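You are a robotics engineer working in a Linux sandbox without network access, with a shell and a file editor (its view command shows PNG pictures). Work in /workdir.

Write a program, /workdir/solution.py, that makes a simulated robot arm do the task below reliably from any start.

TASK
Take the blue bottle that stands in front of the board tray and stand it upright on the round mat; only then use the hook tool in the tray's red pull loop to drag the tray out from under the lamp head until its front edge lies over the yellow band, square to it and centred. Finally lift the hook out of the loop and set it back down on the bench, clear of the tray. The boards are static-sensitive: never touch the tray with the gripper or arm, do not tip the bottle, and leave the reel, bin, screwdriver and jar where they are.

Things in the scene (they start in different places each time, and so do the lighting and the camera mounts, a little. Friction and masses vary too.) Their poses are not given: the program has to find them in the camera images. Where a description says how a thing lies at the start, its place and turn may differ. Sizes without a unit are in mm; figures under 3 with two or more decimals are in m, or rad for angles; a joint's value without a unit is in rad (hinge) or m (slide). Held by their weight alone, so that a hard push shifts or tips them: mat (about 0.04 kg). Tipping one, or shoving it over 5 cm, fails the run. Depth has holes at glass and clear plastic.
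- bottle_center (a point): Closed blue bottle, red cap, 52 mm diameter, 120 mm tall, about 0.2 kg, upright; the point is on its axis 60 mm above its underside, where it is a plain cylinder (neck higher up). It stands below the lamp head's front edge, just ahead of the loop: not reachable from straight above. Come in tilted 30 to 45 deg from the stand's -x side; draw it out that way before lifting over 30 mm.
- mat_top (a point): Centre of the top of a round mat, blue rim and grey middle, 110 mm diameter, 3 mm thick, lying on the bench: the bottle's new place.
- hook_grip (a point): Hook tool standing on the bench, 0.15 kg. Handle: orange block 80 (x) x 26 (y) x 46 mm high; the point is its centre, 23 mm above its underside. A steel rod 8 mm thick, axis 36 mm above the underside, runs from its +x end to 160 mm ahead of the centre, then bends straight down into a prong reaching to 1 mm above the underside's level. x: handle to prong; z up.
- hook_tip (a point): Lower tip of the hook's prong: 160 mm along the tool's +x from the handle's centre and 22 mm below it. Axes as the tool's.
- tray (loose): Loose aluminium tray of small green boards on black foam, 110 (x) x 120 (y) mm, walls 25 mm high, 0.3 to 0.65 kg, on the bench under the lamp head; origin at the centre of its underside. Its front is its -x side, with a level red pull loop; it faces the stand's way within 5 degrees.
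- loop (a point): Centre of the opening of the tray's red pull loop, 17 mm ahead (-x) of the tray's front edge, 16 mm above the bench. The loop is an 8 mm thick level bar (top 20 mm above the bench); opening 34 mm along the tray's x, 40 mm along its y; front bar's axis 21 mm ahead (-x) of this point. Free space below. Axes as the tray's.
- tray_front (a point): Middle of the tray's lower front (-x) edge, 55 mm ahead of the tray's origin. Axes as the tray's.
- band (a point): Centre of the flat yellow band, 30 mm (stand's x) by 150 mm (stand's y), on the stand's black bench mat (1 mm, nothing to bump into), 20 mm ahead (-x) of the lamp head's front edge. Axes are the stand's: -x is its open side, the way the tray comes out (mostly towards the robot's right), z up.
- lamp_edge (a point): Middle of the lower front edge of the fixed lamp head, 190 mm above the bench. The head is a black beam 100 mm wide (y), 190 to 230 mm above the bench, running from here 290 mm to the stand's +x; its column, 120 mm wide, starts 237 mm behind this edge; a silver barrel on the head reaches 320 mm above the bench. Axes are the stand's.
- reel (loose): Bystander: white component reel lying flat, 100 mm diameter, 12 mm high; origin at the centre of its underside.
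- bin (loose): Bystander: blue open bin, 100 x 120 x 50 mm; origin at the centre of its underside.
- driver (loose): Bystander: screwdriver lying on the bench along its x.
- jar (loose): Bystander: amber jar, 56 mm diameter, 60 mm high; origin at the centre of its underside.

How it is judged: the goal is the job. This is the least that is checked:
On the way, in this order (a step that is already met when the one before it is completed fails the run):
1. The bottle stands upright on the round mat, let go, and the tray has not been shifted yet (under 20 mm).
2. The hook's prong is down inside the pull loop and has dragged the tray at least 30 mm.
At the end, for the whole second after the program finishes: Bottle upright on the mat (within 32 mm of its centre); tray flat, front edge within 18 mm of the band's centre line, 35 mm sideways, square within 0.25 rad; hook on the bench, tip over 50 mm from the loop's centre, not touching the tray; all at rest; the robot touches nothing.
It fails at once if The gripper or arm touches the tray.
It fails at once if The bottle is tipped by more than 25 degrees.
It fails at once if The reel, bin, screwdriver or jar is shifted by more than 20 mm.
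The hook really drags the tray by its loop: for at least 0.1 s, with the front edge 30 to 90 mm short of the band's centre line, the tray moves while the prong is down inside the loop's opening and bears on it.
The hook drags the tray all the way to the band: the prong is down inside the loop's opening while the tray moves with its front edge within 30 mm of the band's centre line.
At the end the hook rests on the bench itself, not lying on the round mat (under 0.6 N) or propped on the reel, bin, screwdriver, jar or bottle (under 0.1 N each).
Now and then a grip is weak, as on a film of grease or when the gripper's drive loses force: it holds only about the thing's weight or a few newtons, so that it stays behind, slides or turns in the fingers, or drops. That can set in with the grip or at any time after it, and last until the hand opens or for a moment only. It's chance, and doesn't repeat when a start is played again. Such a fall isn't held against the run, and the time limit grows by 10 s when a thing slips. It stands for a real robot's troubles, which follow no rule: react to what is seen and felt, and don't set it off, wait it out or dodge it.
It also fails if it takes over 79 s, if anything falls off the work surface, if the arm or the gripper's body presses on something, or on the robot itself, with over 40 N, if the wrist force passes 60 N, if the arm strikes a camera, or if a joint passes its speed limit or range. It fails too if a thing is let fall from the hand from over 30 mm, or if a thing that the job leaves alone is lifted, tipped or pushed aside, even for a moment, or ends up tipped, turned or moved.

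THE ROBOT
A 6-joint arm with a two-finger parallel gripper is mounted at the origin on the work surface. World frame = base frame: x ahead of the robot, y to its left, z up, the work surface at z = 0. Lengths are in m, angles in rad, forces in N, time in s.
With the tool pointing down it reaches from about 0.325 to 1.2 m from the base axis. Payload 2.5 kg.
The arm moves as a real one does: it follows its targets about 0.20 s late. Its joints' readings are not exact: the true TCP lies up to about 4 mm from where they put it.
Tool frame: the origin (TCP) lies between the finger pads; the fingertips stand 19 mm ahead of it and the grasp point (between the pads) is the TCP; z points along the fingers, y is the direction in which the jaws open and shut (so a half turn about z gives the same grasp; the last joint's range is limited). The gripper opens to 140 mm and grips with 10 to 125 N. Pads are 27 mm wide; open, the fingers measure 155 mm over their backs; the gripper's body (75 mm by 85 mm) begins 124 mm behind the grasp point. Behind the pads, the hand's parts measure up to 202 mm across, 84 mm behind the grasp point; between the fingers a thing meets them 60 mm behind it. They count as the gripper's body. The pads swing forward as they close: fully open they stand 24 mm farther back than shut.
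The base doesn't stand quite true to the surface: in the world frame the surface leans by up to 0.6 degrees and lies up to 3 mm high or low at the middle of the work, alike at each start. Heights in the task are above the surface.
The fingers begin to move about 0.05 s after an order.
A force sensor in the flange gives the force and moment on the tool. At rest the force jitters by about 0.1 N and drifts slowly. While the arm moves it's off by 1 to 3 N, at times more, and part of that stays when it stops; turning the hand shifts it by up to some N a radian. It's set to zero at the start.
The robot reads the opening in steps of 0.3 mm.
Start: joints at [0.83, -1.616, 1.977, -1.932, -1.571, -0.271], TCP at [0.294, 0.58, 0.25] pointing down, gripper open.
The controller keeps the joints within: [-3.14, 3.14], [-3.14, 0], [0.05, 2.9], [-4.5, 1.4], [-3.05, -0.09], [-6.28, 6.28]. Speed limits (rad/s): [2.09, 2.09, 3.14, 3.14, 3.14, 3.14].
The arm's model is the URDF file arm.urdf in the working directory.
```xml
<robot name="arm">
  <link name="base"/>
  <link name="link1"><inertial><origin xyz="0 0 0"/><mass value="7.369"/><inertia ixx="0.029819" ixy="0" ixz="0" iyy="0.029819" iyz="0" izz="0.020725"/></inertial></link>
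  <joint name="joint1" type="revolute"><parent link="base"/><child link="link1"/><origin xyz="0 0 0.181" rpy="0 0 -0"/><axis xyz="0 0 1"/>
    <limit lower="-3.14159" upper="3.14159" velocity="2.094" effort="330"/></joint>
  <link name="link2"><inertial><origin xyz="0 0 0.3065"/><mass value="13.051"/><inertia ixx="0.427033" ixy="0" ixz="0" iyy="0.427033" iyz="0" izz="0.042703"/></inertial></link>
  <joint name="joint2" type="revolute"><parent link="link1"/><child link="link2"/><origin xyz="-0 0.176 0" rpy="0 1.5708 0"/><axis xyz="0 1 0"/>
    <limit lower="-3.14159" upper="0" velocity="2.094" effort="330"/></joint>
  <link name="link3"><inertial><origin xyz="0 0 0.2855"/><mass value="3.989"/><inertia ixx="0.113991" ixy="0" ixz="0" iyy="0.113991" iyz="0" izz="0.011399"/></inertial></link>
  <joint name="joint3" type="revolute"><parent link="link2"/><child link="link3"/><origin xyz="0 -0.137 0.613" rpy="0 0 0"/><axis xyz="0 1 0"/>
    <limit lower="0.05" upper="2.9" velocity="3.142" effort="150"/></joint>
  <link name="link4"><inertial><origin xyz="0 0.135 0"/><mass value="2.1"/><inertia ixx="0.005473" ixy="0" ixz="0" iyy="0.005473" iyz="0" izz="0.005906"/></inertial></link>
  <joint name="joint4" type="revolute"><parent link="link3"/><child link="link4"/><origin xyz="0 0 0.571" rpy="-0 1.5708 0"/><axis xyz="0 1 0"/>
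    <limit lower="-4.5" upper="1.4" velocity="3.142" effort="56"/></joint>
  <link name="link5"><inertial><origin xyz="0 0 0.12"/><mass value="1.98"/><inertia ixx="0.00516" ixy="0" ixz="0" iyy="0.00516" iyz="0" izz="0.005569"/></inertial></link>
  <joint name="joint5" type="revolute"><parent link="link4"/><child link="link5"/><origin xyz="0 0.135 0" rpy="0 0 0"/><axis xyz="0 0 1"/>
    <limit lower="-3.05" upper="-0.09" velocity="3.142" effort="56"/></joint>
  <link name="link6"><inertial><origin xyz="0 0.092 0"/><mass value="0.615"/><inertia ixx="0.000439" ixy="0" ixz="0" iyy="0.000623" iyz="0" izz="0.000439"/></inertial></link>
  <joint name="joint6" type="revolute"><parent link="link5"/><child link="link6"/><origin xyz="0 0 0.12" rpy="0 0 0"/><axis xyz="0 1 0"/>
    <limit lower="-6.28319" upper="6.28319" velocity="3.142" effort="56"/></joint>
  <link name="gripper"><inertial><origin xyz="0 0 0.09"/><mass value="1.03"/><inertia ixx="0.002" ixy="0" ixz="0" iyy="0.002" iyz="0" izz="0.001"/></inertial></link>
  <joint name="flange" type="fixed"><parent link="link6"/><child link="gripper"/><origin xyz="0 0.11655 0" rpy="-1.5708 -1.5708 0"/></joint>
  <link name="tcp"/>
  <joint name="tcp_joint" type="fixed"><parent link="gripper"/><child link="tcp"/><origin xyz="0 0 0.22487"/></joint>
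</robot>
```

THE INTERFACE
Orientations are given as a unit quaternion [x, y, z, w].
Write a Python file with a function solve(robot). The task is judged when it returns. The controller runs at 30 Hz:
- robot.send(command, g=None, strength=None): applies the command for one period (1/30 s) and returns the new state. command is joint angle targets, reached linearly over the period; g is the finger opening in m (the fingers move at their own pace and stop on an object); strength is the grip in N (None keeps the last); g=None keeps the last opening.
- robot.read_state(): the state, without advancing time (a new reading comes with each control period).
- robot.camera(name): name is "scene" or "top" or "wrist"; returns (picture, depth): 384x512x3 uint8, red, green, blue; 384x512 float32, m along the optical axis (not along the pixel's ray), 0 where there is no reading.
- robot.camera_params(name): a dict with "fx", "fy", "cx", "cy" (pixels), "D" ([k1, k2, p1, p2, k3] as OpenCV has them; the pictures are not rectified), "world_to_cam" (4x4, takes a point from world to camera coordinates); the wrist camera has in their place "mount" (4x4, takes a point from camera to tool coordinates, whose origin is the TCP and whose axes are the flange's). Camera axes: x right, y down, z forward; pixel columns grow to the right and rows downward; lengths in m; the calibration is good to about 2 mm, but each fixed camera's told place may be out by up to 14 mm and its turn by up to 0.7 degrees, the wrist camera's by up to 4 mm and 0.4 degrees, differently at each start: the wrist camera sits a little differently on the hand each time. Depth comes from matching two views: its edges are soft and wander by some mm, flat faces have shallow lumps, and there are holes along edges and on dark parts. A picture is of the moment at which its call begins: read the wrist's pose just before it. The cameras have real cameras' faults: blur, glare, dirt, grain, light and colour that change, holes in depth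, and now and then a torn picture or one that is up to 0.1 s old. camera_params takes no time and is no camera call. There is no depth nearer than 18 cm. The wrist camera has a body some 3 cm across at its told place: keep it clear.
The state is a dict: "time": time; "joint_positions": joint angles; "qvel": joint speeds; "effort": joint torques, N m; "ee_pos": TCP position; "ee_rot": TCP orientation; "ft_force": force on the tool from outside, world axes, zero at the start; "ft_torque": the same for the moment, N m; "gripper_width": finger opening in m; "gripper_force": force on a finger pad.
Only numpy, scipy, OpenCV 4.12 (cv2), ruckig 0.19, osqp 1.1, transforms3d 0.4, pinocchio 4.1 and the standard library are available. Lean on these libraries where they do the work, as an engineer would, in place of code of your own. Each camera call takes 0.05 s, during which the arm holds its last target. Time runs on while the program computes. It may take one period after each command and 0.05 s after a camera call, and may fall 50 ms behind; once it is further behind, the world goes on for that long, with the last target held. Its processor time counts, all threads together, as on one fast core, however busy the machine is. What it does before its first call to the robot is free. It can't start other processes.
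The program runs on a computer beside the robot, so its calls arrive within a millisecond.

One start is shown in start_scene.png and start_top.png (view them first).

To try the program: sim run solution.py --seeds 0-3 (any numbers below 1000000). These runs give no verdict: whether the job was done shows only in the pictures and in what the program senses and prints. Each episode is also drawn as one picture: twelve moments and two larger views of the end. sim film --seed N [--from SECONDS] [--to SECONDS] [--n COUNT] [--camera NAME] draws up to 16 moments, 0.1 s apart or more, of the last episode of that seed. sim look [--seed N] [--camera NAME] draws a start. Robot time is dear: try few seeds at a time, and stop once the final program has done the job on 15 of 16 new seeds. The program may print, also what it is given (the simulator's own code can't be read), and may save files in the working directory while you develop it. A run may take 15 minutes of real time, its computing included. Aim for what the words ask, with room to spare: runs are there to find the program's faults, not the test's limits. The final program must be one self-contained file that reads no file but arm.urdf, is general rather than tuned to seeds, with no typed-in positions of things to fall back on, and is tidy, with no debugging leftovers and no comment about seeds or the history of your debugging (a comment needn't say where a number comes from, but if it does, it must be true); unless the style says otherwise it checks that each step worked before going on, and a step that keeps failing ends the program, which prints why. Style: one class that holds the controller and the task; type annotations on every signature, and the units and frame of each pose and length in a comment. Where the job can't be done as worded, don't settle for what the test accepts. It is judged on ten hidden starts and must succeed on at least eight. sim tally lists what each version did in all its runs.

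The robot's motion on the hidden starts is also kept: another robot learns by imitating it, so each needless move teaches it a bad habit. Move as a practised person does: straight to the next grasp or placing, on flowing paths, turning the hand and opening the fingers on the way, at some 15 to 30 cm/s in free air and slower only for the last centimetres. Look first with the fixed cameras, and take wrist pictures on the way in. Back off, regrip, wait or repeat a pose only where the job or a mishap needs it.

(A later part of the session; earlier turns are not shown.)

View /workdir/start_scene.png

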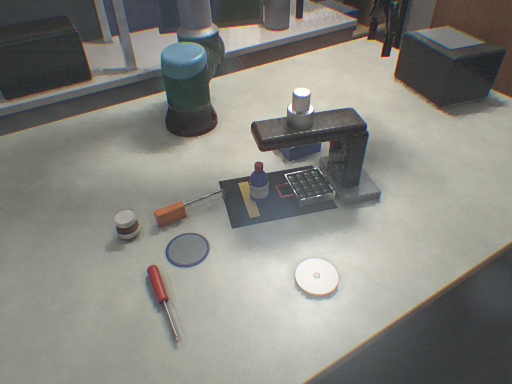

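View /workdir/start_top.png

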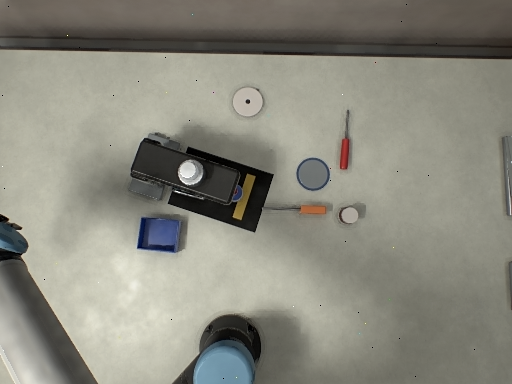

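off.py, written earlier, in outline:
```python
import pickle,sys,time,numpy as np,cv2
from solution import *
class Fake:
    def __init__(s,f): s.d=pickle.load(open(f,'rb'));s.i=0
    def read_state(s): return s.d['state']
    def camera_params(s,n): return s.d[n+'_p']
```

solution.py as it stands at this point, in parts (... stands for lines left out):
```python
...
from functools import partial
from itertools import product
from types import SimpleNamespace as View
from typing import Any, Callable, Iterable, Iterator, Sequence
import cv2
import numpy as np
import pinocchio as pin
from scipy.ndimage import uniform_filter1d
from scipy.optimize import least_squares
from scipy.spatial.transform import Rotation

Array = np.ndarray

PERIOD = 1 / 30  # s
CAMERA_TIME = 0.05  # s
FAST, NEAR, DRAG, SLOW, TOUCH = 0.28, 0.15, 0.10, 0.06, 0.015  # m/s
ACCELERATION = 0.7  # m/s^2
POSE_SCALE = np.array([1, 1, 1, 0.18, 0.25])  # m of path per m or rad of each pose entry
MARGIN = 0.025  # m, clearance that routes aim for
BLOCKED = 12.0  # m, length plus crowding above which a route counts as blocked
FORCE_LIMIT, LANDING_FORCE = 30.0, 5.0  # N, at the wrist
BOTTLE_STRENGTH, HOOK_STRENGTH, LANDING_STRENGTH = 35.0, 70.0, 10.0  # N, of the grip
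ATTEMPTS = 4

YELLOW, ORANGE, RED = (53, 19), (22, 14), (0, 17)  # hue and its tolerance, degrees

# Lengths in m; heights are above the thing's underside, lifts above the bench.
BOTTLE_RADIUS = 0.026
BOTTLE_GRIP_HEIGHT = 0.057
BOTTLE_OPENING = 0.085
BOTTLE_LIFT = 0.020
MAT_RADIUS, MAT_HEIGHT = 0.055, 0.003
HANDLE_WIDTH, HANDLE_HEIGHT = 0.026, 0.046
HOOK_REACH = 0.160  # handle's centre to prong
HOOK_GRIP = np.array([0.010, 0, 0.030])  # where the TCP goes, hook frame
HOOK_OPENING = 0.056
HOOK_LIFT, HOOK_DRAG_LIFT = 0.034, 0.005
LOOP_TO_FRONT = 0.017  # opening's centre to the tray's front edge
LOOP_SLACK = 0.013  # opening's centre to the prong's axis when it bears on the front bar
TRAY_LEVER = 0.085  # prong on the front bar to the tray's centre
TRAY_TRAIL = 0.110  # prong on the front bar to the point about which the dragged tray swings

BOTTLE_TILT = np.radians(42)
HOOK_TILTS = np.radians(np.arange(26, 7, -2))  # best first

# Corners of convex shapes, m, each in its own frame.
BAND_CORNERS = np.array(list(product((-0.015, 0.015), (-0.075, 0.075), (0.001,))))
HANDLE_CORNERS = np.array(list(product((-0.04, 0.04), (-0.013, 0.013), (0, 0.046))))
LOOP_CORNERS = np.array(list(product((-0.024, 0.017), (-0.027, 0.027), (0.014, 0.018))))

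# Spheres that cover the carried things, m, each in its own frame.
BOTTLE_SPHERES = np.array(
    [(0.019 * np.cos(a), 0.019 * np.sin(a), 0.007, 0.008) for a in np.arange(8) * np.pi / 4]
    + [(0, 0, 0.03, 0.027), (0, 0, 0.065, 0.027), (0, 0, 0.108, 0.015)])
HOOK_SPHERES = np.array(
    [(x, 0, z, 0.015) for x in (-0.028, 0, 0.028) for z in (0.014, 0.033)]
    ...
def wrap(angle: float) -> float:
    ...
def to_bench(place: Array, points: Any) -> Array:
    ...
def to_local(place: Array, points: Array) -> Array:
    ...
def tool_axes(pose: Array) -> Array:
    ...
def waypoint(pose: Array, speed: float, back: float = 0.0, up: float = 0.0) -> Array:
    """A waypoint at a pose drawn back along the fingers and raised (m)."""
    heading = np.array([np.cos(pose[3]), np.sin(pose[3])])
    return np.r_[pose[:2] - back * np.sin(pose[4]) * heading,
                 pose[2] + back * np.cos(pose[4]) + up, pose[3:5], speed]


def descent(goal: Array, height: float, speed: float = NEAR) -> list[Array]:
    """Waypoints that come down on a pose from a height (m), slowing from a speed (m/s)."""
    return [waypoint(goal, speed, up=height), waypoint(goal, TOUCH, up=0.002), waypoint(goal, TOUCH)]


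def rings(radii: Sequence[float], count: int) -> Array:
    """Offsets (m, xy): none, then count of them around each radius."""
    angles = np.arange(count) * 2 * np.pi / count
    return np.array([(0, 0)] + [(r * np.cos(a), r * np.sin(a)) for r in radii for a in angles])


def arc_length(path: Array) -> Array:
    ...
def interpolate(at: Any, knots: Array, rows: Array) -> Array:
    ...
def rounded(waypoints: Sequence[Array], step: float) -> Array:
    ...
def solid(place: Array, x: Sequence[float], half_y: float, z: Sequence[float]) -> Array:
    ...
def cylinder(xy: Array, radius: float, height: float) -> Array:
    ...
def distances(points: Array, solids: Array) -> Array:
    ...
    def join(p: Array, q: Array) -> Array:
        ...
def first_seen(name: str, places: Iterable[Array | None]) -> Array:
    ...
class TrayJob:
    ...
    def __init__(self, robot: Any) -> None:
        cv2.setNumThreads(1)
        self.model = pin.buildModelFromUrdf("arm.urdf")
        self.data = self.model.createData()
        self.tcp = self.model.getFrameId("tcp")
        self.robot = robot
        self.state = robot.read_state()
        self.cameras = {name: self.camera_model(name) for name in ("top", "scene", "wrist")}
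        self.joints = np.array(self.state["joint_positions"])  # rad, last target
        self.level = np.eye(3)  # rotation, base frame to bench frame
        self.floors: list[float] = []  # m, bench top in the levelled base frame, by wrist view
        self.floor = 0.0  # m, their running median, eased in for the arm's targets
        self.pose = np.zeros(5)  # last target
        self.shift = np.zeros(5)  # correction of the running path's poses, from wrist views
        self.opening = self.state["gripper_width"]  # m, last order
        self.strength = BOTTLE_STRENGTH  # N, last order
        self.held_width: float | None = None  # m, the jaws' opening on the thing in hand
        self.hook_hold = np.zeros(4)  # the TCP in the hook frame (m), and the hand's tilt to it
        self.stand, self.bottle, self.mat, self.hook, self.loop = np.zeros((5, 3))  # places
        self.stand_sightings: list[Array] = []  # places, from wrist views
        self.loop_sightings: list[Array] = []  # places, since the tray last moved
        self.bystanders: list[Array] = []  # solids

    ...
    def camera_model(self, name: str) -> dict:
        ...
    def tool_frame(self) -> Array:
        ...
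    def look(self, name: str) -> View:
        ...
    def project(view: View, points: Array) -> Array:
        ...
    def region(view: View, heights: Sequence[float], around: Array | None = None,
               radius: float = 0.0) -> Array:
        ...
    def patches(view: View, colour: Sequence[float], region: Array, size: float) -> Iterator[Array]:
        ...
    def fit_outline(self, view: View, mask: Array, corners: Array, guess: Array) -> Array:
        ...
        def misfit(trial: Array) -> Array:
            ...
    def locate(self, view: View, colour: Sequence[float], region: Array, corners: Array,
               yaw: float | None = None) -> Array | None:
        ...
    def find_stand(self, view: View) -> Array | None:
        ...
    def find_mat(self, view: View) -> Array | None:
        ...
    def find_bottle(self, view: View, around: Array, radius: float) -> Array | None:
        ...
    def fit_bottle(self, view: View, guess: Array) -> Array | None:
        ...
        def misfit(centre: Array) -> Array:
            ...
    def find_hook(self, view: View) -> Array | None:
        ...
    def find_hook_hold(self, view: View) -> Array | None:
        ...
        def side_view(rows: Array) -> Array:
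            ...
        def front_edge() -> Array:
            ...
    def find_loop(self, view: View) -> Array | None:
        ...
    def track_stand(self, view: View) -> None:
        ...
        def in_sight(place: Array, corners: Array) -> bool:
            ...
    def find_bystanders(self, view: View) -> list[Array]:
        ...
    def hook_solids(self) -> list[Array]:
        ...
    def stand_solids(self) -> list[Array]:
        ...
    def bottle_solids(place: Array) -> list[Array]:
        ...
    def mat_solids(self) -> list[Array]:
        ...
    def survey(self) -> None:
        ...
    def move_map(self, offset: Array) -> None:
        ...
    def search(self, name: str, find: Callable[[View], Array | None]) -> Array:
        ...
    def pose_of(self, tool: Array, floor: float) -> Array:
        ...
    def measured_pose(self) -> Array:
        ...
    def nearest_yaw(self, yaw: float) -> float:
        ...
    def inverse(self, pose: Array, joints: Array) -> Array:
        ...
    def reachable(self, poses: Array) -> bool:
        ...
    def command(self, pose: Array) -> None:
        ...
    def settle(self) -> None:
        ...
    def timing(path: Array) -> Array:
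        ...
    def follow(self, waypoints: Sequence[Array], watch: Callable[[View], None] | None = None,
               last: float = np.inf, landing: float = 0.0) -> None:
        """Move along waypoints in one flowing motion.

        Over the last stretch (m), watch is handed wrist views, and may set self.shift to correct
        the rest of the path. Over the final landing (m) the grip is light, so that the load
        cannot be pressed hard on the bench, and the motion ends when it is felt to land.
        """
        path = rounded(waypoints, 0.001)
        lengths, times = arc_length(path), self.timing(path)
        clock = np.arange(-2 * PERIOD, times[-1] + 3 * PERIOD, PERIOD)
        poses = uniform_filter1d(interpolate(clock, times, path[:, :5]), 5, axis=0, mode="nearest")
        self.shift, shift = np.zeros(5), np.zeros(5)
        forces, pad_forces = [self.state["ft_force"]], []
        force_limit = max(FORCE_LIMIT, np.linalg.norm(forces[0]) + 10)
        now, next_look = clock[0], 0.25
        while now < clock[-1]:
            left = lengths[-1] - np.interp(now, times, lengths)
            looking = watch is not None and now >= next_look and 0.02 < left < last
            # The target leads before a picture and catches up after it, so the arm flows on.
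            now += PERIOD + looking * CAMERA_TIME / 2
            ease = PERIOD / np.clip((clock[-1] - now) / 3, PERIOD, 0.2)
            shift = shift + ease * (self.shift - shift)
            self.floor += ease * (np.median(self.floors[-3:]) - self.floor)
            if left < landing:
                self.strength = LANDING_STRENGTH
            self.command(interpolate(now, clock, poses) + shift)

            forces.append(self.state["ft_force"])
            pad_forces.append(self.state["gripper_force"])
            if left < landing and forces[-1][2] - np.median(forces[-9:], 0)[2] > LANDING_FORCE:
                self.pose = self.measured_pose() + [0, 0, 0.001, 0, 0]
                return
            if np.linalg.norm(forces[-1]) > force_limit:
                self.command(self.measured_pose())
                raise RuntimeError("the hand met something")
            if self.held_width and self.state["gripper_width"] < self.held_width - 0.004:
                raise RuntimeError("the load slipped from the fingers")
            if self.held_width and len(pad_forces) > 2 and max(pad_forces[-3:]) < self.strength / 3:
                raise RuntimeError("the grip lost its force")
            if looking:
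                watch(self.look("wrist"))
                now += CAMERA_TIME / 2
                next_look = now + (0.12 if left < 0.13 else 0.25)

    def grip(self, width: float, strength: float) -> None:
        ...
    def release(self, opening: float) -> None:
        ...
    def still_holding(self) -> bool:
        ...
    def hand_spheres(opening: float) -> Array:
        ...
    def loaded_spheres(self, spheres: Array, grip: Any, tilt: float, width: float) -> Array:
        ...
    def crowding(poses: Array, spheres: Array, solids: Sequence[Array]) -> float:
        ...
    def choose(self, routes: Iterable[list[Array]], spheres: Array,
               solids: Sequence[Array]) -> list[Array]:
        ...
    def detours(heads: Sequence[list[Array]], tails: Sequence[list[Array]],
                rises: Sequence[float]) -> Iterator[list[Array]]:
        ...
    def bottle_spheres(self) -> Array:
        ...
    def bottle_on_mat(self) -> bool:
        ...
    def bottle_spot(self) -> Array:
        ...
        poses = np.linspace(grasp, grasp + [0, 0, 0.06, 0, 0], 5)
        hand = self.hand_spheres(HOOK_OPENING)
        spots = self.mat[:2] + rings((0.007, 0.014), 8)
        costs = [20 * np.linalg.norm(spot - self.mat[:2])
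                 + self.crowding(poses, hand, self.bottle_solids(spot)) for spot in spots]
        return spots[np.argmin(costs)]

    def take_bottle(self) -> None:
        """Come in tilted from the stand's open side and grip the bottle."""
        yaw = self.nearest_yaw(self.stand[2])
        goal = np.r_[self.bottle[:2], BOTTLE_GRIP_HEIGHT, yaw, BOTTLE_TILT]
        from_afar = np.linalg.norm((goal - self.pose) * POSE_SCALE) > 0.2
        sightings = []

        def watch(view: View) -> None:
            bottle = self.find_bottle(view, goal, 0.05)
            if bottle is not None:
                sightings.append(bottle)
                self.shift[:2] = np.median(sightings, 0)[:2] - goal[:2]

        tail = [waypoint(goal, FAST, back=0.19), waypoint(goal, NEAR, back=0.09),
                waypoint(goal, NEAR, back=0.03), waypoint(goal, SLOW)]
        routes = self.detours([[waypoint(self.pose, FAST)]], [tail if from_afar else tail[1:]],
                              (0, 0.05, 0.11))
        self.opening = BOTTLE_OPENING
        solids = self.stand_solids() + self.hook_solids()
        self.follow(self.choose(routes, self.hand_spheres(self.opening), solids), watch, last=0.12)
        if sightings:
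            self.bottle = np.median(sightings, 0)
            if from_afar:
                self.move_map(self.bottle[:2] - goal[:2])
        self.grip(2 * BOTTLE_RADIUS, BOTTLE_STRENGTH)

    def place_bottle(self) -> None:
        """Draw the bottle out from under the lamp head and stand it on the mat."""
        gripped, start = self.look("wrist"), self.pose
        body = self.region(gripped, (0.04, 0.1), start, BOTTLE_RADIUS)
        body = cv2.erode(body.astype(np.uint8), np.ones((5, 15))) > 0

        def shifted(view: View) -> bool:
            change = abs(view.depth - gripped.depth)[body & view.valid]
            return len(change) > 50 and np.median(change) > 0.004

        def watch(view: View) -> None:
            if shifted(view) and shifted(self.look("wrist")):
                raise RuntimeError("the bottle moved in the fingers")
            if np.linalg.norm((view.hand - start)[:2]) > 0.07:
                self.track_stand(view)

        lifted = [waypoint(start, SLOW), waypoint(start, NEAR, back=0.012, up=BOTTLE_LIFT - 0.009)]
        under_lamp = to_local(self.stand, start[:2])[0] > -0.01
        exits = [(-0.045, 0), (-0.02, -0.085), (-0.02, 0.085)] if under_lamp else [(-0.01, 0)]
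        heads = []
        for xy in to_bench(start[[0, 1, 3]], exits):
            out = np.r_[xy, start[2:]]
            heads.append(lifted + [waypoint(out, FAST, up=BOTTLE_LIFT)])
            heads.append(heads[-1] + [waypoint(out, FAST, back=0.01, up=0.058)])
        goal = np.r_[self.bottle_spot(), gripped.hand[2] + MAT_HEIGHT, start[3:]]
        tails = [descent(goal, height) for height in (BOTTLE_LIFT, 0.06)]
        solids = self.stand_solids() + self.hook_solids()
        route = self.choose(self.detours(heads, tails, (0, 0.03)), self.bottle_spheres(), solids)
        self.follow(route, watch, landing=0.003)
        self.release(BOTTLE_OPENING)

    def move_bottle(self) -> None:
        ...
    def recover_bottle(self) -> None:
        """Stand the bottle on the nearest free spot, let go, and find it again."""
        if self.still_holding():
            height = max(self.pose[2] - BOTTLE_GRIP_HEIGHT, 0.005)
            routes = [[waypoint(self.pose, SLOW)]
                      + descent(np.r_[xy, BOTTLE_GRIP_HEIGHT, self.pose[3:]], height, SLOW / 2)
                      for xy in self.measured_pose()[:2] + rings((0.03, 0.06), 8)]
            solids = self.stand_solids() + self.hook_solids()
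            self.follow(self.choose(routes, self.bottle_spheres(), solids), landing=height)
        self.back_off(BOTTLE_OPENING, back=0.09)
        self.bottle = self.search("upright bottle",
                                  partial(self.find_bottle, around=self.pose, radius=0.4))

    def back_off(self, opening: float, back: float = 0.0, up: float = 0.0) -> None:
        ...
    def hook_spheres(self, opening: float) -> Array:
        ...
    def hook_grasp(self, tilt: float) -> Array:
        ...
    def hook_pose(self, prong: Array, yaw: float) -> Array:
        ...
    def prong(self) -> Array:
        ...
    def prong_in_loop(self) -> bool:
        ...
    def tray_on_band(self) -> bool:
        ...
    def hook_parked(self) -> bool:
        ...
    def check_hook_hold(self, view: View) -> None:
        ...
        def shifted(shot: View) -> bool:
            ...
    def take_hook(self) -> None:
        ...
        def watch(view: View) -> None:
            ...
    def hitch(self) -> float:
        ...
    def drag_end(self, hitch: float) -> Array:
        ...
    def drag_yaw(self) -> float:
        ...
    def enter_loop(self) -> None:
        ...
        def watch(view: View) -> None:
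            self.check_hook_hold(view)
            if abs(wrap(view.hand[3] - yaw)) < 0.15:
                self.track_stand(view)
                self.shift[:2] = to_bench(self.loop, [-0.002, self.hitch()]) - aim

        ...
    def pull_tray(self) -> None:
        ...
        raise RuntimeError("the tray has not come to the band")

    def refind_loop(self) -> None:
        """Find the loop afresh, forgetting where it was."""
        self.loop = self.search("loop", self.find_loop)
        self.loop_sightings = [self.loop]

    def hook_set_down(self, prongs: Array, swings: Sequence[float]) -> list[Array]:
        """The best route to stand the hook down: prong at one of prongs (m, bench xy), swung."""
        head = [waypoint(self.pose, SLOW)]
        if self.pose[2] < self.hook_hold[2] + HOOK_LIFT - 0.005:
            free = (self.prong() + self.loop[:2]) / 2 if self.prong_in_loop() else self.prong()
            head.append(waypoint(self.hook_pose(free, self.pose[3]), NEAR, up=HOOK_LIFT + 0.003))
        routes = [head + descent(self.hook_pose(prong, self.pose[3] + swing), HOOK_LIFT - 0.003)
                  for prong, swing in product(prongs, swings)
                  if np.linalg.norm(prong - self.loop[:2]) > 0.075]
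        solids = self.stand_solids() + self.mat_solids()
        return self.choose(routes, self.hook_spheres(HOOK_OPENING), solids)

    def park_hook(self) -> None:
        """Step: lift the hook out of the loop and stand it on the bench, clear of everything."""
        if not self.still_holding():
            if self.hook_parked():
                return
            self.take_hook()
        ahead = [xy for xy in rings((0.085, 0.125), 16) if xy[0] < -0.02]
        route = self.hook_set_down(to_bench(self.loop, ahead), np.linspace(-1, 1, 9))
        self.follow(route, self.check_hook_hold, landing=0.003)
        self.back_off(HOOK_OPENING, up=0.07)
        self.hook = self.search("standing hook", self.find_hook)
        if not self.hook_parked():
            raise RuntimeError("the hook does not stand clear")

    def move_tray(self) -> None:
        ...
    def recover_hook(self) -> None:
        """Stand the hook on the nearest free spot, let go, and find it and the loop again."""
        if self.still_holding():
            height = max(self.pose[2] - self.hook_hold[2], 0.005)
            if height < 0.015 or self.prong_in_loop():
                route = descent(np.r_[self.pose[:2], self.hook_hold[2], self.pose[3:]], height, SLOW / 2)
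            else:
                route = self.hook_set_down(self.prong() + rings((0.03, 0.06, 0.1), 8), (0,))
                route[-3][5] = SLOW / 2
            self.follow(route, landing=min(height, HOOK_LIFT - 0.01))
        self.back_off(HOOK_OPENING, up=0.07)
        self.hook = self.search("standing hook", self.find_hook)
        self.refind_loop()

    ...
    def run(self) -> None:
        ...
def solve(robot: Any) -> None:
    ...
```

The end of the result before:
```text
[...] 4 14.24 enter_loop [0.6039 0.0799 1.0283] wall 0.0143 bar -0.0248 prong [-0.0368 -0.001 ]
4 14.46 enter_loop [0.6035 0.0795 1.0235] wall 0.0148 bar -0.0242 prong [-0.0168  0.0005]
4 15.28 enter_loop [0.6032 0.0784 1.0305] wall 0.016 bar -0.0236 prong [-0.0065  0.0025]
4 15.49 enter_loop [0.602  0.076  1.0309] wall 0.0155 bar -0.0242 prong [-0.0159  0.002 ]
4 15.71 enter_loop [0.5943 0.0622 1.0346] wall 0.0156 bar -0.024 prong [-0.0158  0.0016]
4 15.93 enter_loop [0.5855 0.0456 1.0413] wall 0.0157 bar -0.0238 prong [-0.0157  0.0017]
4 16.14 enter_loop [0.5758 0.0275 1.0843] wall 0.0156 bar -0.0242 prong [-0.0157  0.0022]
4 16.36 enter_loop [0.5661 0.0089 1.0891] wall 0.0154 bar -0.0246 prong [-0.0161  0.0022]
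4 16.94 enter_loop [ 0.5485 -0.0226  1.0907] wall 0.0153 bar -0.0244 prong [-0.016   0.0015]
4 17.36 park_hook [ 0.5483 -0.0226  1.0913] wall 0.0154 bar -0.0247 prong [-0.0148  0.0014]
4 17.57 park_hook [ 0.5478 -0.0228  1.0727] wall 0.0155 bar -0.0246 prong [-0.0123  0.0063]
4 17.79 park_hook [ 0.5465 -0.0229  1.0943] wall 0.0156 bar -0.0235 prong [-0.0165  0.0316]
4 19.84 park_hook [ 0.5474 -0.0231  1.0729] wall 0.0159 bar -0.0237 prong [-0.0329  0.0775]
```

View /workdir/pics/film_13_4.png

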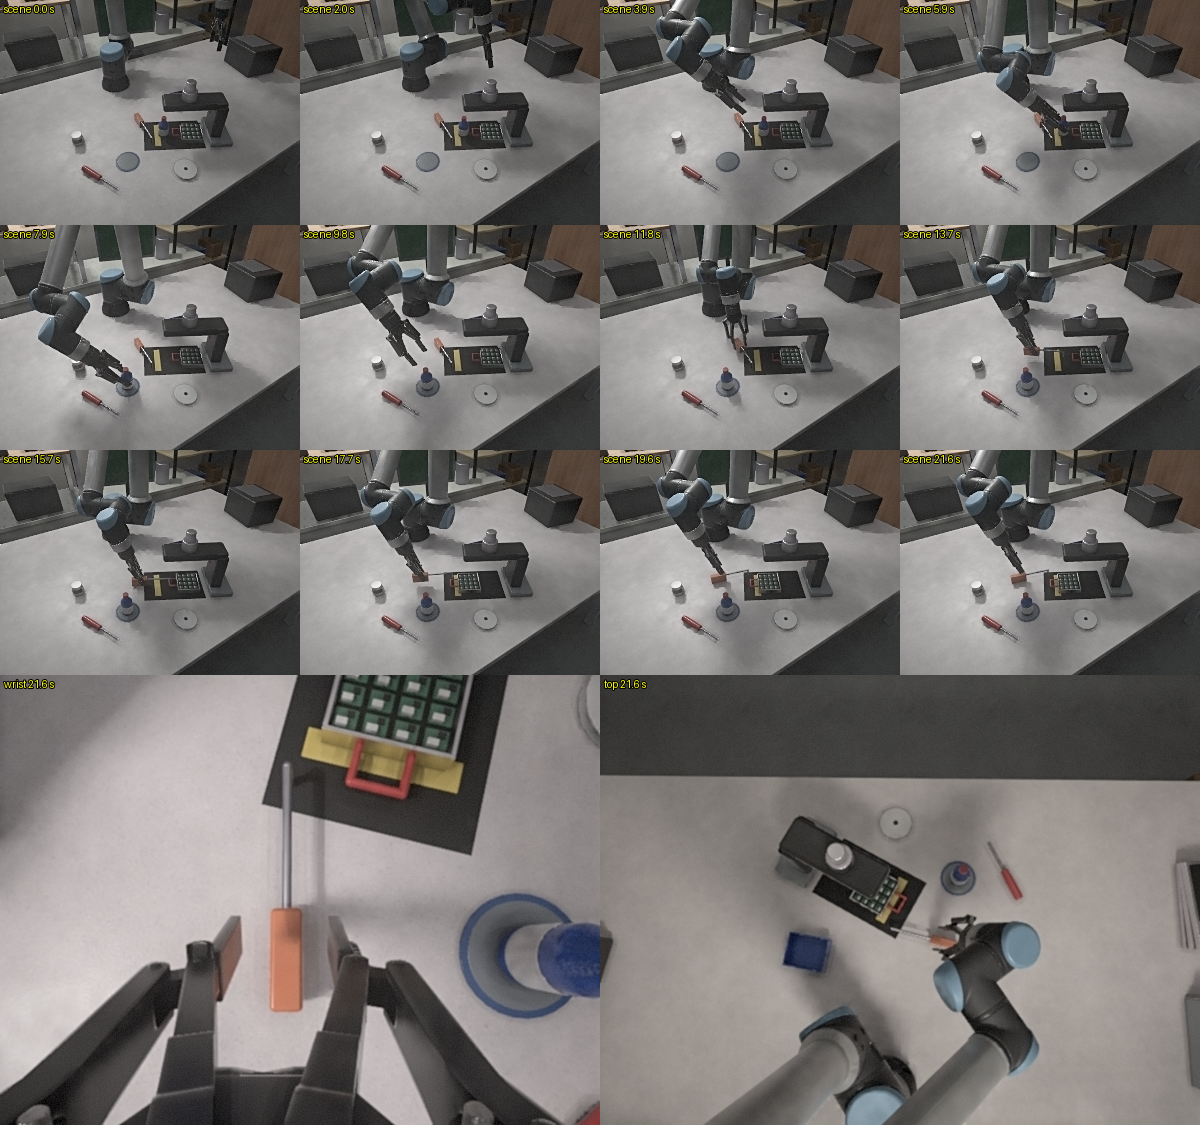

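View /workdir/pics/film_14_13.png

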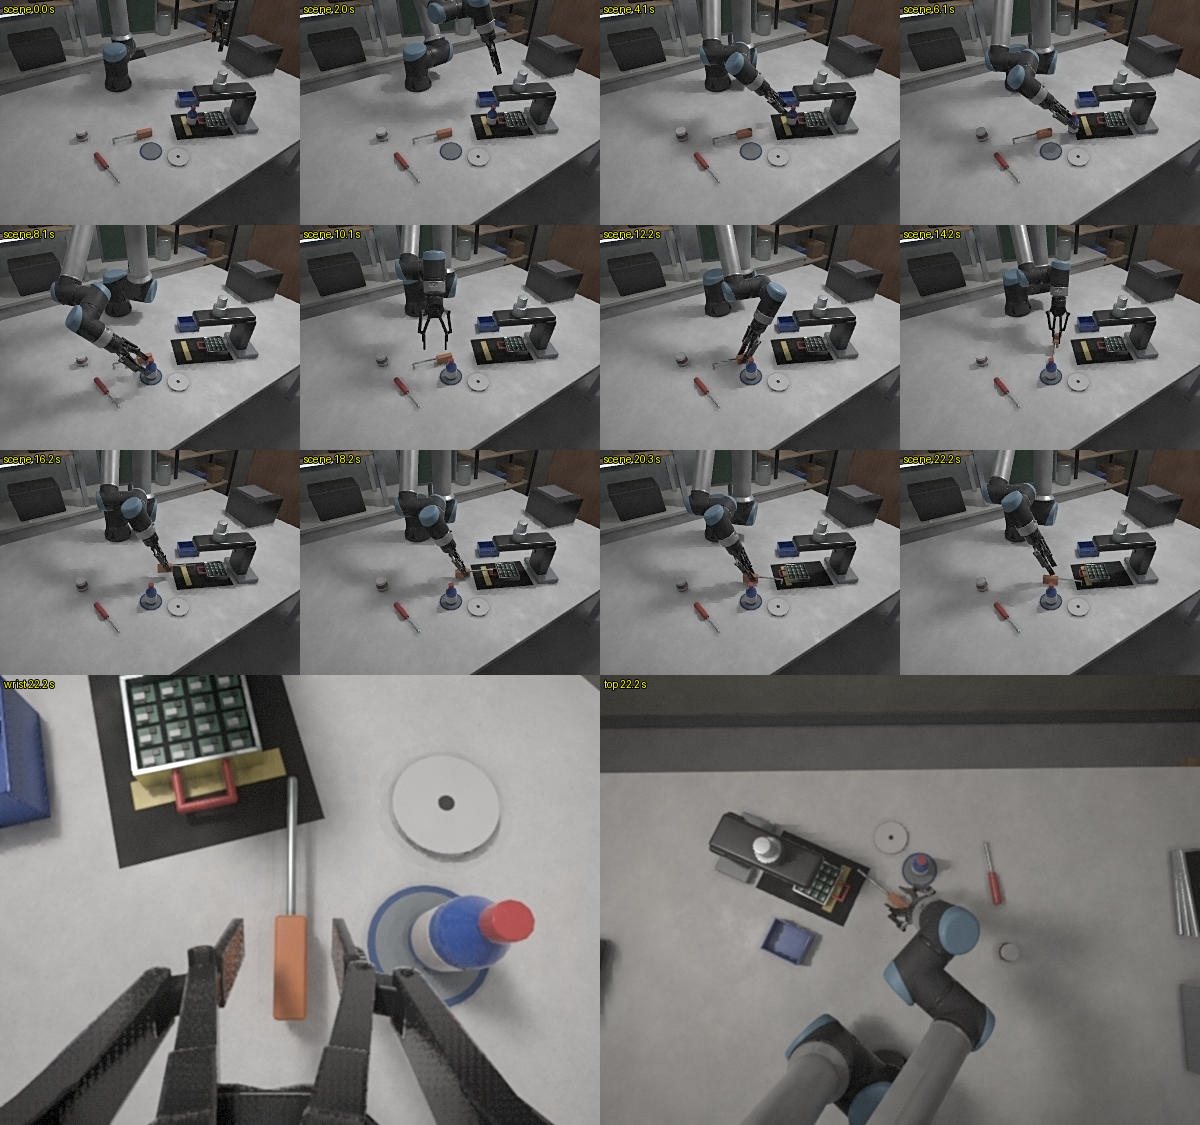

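```bash
cd /workdir; cat > ed.py <<'E'
s=open('solution.py').read()
def rep(a,b):
    global s
    assert a in s,a
    s=s.replace(a,b)
def between(a,b,new):
    global s
    i=s.index(a);k=s.index(b,i) if b else len(s)
    s=s[:i]+new+s[k:]
def save(): open('solution.py','w').write(s)
E
python3 - <<'E'
from ed import *
rep("BOTTLE_STRENGTH, HOOK_STRENGTH, LANDING_STRENGTH = 35.0, 70.0, 10.0","BOTTLE_STRENGTH, HOOK_STRENGTH = 35.0, 70.0")
rep("SLOW, TOUCH = 0.28, 0.15, 0.10, 0.06, 0.015","SLOW, TOUCH, FEEL = 0.28, 0.15, 0.10, 0.06, 0.015, 0.007")
rep("(-0.024, 0.017), (-0.027","(-0.022, 0.020), (-0.027")
rep('''            if left < landing:
                self.strength = LANDING_STRENGTH
''','')
rep('''Over the final landing (m) the grip is light, so that the load
        cannot be pressed hard on the bench, and the motion ends when it is felt to land.''','''Within landing (m) of the end, the motion ends early if the load
        is felt to land.''')
rep("landing=0.003)","landing=0.005)")
between("def descent(","def rings(",'''def descent(goal: Array, height: float, doubt: float = 0.0) -> list[Array]:
    """Waypoints down to a pose from a height (m), feeling the way over a stretch of doubt (m)."""
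    if doubt >= height:
        return [waypoint(goal, SLOW, up=height), waypoint(goal, FEEL, up=height - 0.0005),
                waypoint(goal, FEEL)]
    speed = FEEL if doubt else TOUCH
    return [waypoint(goal, NEAR, up=height), waypoint(goal, speed, up=max(doubt, 0.002)),
            waypoint(goal, speed)]


''')
rep("if xy[0] < -0.02]","if xy[0] < -0.065]")
between('''        gripped, start = self.look''','''            if np.linalg.norm((view.hand - start)''','''        self.gripped, start = self.look("wrist"), self.pose

        def watch(view: View) -> None:
            if self.bottle_slide(view) > 0.004 and self.bottle_slide(self.look("wrist")) > 0.004:
                raise RuntimeError("the bottle moved in the fingers")
''')
rep("self.bottle_spot(), gripped.hand","self.bottle_spot(), self.gripped.hand")
rep('''    def take_bottle(''','''    def bottle_slide(self, view: View) -> float:
        """How far (m) the bottle's shoulder has moved in a wrist view since it was gripped."""
        body = self.region(self.gripped, (0.04, 0.1), self.gripped.hand, BOTTLE_RADIUS)
        body = (cv2.erode(body.astype(np.uint8), np.ones((5, 15))) > 0) & view.valid
        return float(np.median(abs(view.depth - self.gripped.depth)[body])) if body.any() else 0.0

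    def take_bottle(''')
rep('''        self.hook_hold = np.zeros(4)''','''        self.gripped = View()  # wrist view of the bottle as it was gripped
        self.hook_hold = np.zeros(4)''')
between('''            height = max(self.pose[2] - BOTTLE_GRIP''','''        self.back_off(BOTTLE_OPENING''','''            level = self.gripped.hand[2]
            height = max(self.pose[2] - level, 0.003)
            doubt = min(1.5 * self.bottle_slide(self.look("wrist")) + MAT_HEIGHT + 0.002, height)
            spots = self.measured_pose()[:2] + rings((0.03, 0.06), 8)
            off_rim = abs(np.linalg.norm(spots - self.mat[:2], axis=1) - MAT_RADIUS) > BOTTLE_RADIUS
            routes = [[waypoint(self.pose, SLOW)]
                      + descent(np.r_[xy, level, self.pose[3:]], height, doubt)
                      for xy in spots[off_rim]]
            solids = self.stand_solids() + self.hook_solids()
            self.follow(self.choose(routes, self.bottle_spheres(), solids), landing=height)
''')
between('''            height = max(self.pose[2] - self.hook_hold''','''        self.back_off(HOOK_OPENING, up=0.07)
        self.hook = self.search("standing hook", self.find_hook)
        self.refind''','''            hold = self.find_hook_hold(self.look("wrist"))
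            if hold is not None:
                tilts = np.linspace(np.clip(hold[3], HOOK_TILTS[-1], BOTTLE_TILT), self.pose[4], 4)
                fitting = (t for t in tilts if self.reachable(np.r_[self.pose[:4], t][None]))
                self.hook_hold = np.r_[hold[:3], next(fitting, self.pose[4])]
            height = max(self.pose[2] - self.hook_hold[2], 0.003)
            if height < 0.015 or self.prong_in_loop():
                goal = self.hook_pose(self.prong(), self.pose[3])
                route = [waypoint(self.pose, SLOW)] + descent(goal, height, 0.004)
            else:
                route = self.hook_set_down(self.prong() + rings((0.03, 0.06, 0.1), 8), (0,), 0.004)
            self.follow(route, landing=0.01)
''')
rep('''swings: Sequence[float]) -> list[Array]:''','''swings: Sequence[float],
                      doubt: float = 0.0) -> list[Array]:''')
rep('''        routes = [head + descent(self.hook_pose(prong, self.pose[3] + swing), HOOK_LIFT - 0.003)
''','''        routes = [head + descent(self.hook_pose(prong, self.pose[3] + swing), HOOK_LIFT, doubt)
''')
rep('''            if abs(wrap(view.hand[3] - yaw)) < 0.15:''','''            if abs(wrap(view.hand[3] - yaw)) < 0.15 and view.hand[2] < 0.12:''')
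save()
E
cat > plan.py <<'E'
import sys,time,numpy as np
from off import Fake
from solution import *
np.set_printoptions(precision=3,suppress=True,linewidth=200)
j=TrayJob(Fake('data/s0.pkl'));q0=j.joints.copy()
def gap(P,sp,so):
    c=sp[:,:3]@tool_axes(P).transpose(0,2,1)+P[:,None,:3]
    g=(distances(c.reshape(-1,3),np.array(so)).reshape(len(P),len(sp),-1)-sp[:,3:]);i=np.unravel_index(g.argmin(),g.shape);return g.min(),i
ch=j.choose;log=[]
def choose(r,sp,so):
    t=time.process_time();b=ch(r,sp,so);t=time.process_time()-t;P=rounded(b,.005)
    if len(log)==2: P=P[16:];sp=j.hand_spheres(.06)
    g,i=gap(P,sp,so);log.append((arc_length(P)[-1],g*1000,t,P[:,2].max(),i[0]/len(P),i[1],i[2]));return b
j.choose=choose
vmax=[0]
def follow(w,*a,**k):
    P=rounded(w,.001);T=j.timing(P)
    for p in interpolate(np.r_[np.arange(0,T[-1],.1),T[-1]],T,P[:,:5]):
        q=j.inverse(p,j.joints);vmax[0]=max(vmax[0],(abs(q-j.joints)/.1/j.model.velocityLimit).max());j.joints=q;j.pose=p
j.follow=follow;j.grip=lambda *a:None;j.settle=lambda:None
def rel(o): j.opening=o
j.release=rel;j.look=lambda n:View(hand=j.pose);j.find_hook_hold=lambda v:np.r_[HOOK_GRIP,j.pose[4]]
R=np.random.default_rng(1);U=R.uniform;n=0;A=[]
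while n<250:
    j.stand=np.array([U(.44,.63),U(-.05,.17),U(1.03,1.42)]);j.mat=np.array([U(.5,.68),U(-.26,-.04),0]);j.hook=np.array([U(.36,.56),U(-.34,-.04),U(-3.14,3.14)])
    j.bottle=np.r_[to_bench(j.stand,[U(.02,.033),U(-.012,.012)]),0];j.loop=np.r_[to_bench(j.stand,[U(.088,.11),U(-.016,.016)]),j.stand[2]+U(-.08,.08)]
    j.bystanders=[cylinder(np.array([U(.28,.47),U(-.44,-.28)]),.03,.063),cylinder(np.array([U(.72,.8),U(-.06,.06)]),.05,.016),np.array([U(.6,.68),U(-.4,-.33),U(0,.5),.1,.012,0,-.05,.026]),np.array([U(.34,.42),U(.18,.28),U(-.4,.4),.05,.06,0,-.05,.05])]
    hs=to_bench(j.hook,HOOK_SPHERES)
    if (distances(hs*[1,1,0,1],np.array(j.stand_solids()+j.mat_solids()))-hs[:,3:]).min()<.015: continue
    if distances(np.r_[j.mat[:2],0][None],np.array(j.bystanders+j.bottle_solids(j.bottle))).min()<.06 or np.linalg.norm((j.mat-j.stand)[:2])<.16 or to_local(j.stand,j.mat)[1]>-.06: continue
    if distances(np.array([j.bottle,[*j.loop[:2],0]]),np.array(j.bystanders)).min()<.06: continue
    n+=1;j.joints=q0;j.pose=np.zeros(5);j.pose=j.measured_pose();log.clear();vmax[0]=0;err=''
    try:
        j.take_bottle();j.place_bottle();j.bottle=np.r_[j.pose[:2],0];j.take_hook();j.enter_loop();sw=wrap(j.pose[3]-j.stand[2])
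        e=j.hook_pose(j.drag_end(0),j.pose[3]);follow(choose([[waypoint(j.pose,.1),waypoint(e,.1,up=.005)]],j.hook_spheres(.026),j.stand_solids()[:-1]+j.mat_solids()))
        j.loop=np.r_[to_bench(j.stand,[-.017,0]),j.stand[2]];j.still_holding=lambda:True;j.search=lambda *a:np.r_[to_bench(j.pose[[0,1,3]],[-.01,0]),j.pose[3]];h=j.hook;j.park_hook();j.hook=h
    except RuntimeError as e: err=str(e)
    L=np.array(log)
    if not err: A.append(np.r_[L[:,:4].T.ravel(),vmax[0],j.hook_hold[3],abs(sw)])
    if err or L[:,1].min()<7: print(n,err,len(log),'gaps',L[:,1].round(),L[L[:,1].argmin(),4:],'hook',j.hook,to_local(j.stand,j.hook)[:2],'mat',to_local(j.stand,j.mat)[:2],'tilt %.0f'%np.degrees(j.hook_hold[3]))
print(np.percentile(A,[0,10,50,90,100],axis=0).T)
E
OMP_NUM_THREADS=1 python3 plan.py
```

```text
4  6 gaps [25.  7.  6. 14. 56. 22.] [0.983 6.    9.   ] hook [ 0.487 -0.226  1.415] [-0.173 -0.049] mat [-0.145 -0.135] tilt 26
51  6 gaps [ 26.  16. -12.   9.  64.  22.] [0.821 9.    4.   ] hook [ 0.532 -0.046 -0.689] [-0.04   0.031] mat [-0.141 -0.197] tilt 26
63 there is no clear way 2 gaps [22. 48.] [0.648 0.    4.   ] hook [ 0.361 -0.245  0.247] [-0.318  0.097] mat [-0.131 -0.171] tilt 26
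100  6 gaps [21. 48.  1.  1. 65. 22.] [ 0.993 14.     4.   ] hook [ 0.44  -0.098 -1.93 ] [-0.114  0.047] mat [-0.089 -0.207] tilt 26
117 there is no clear way 2 gaps [25. 37.] [0.652 0.    4.   ] hook [ 0.448 -0.093 -2.029] [-0.088 -0.002] mat [-0.142 -0.2  ] tilt 26
128  6 gaps [22. 49.  5. 14. 70. 22.] [0.989 5.    0.   ] hook [ 0.405 -0.316  2.838] [-0.346 -0.06 ] mat [-0.214 -0.222] tilt 26
144  6 gaps [31. 50.  2. 14. 32. 19.] [0.931 1.    0.   ] hook [ 0.4  -0.32 -3.03] [-0.491  0.041] mat [-0.209 -0.078] tilt 26
181  6 gaps [20. 32.  5. 14. 51. 22.] [0.808 8.    4.   ] hook [ 0.471 -0.056  2.782] [-0.049  0.027] mat [-0.168 -0.13 ] tilt 26
199  6 gaps [20. 48. 20. 14. 20.  7.] [0. 6. 9.] hook [ 0.428 -0.143 -2.665] [-0.236  0.064] mat [-0.218 -0.066] tilt 26
226  6 gaps [20. 49. 20. 14. 16.  6.] [0. 6. 9.] hook [ 0.436 -0.129 -2.082] [-0.266  0.027] mat [-0.21  -0.092] tilt 26
234  6 gaps [ 24.  41. -12.   3.  75.  22.] [0.99 5.   0.  ] hook [ 0.361 -0.259  2.467] [-0.421 -0.038] mat [-0.153 -0.21 ] tilt 26
237  6 gaps [27. 46.  6. 14. 47. 18.] [0.939 1.    0.   ] hook [ 0.399 -0.245 -1.428] [-0.276  0.027] mat [-0.104 -0.161] tilt 26
249  6 gaps [ 5. 17. 22. 14. 58. 22.] [0.994 1.    9.   ] hook [ 0.43  -0.052  1.615] [-0.051  0.029] mat [-0.055 -0.171] tilt 26
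[[  0.714   0.756   0.83    0.916   0.978]
 [  0.203   0.231   0.306   0.408   0.483]
 [  0.25    0.312   0.459   0.639   0.731]
 [  0.177   0.259   0.434   0.654   0.766]
 [  0.116   0.118   0.127   0.137   0.138]
 [  0.12    0.125   0.125   0.126   0.195]
 [  5.054  16.809  24.041  34.115  44.18 ]
 [  7.402  21.353  47.184  49.624  50.196]
 [-11.846  15.877  22.023  25.17   27.356]
 [  0.957  14.     14.     14.     14.   ]
 [ 14.271  25.434  63.45   78.493  85.142]
 [  5.876  18.235  21.779  21.779  21.818]
 [  0.003   0.006   0.019   0.037   0.058]
 [  0.009   0.01    0.013   0.03    0.152]
 [  0.019   0.022   0.029   0.041   0.063]
 [  0.01    0.013   0.021   0.058   0.308]
 [  0.001   0.001   0.001   0.001   0.002]
 [  0.001   0.002   0.002   0.005   0.031]
 [  0.25    0.25    0.25    0.308   0.308]
 [  0.079   0.079   0.08    0.08    0.127]
 [  0.149   0.149   0.151   0.179   0.179]
 [  0.064   0.064   0.064   0.064   0.147]
 [  0.035   0.035   0.035   0.035   0.035]
 [  0.066   0.066   0.066   0.066   0.066]
 [  0.365   0.42    0.5     0.633   0.806]
 [  0.175   0.408   0.454   0.454   0.454]
 [  0.      0.      0.      0.15    0.3  ]]
```

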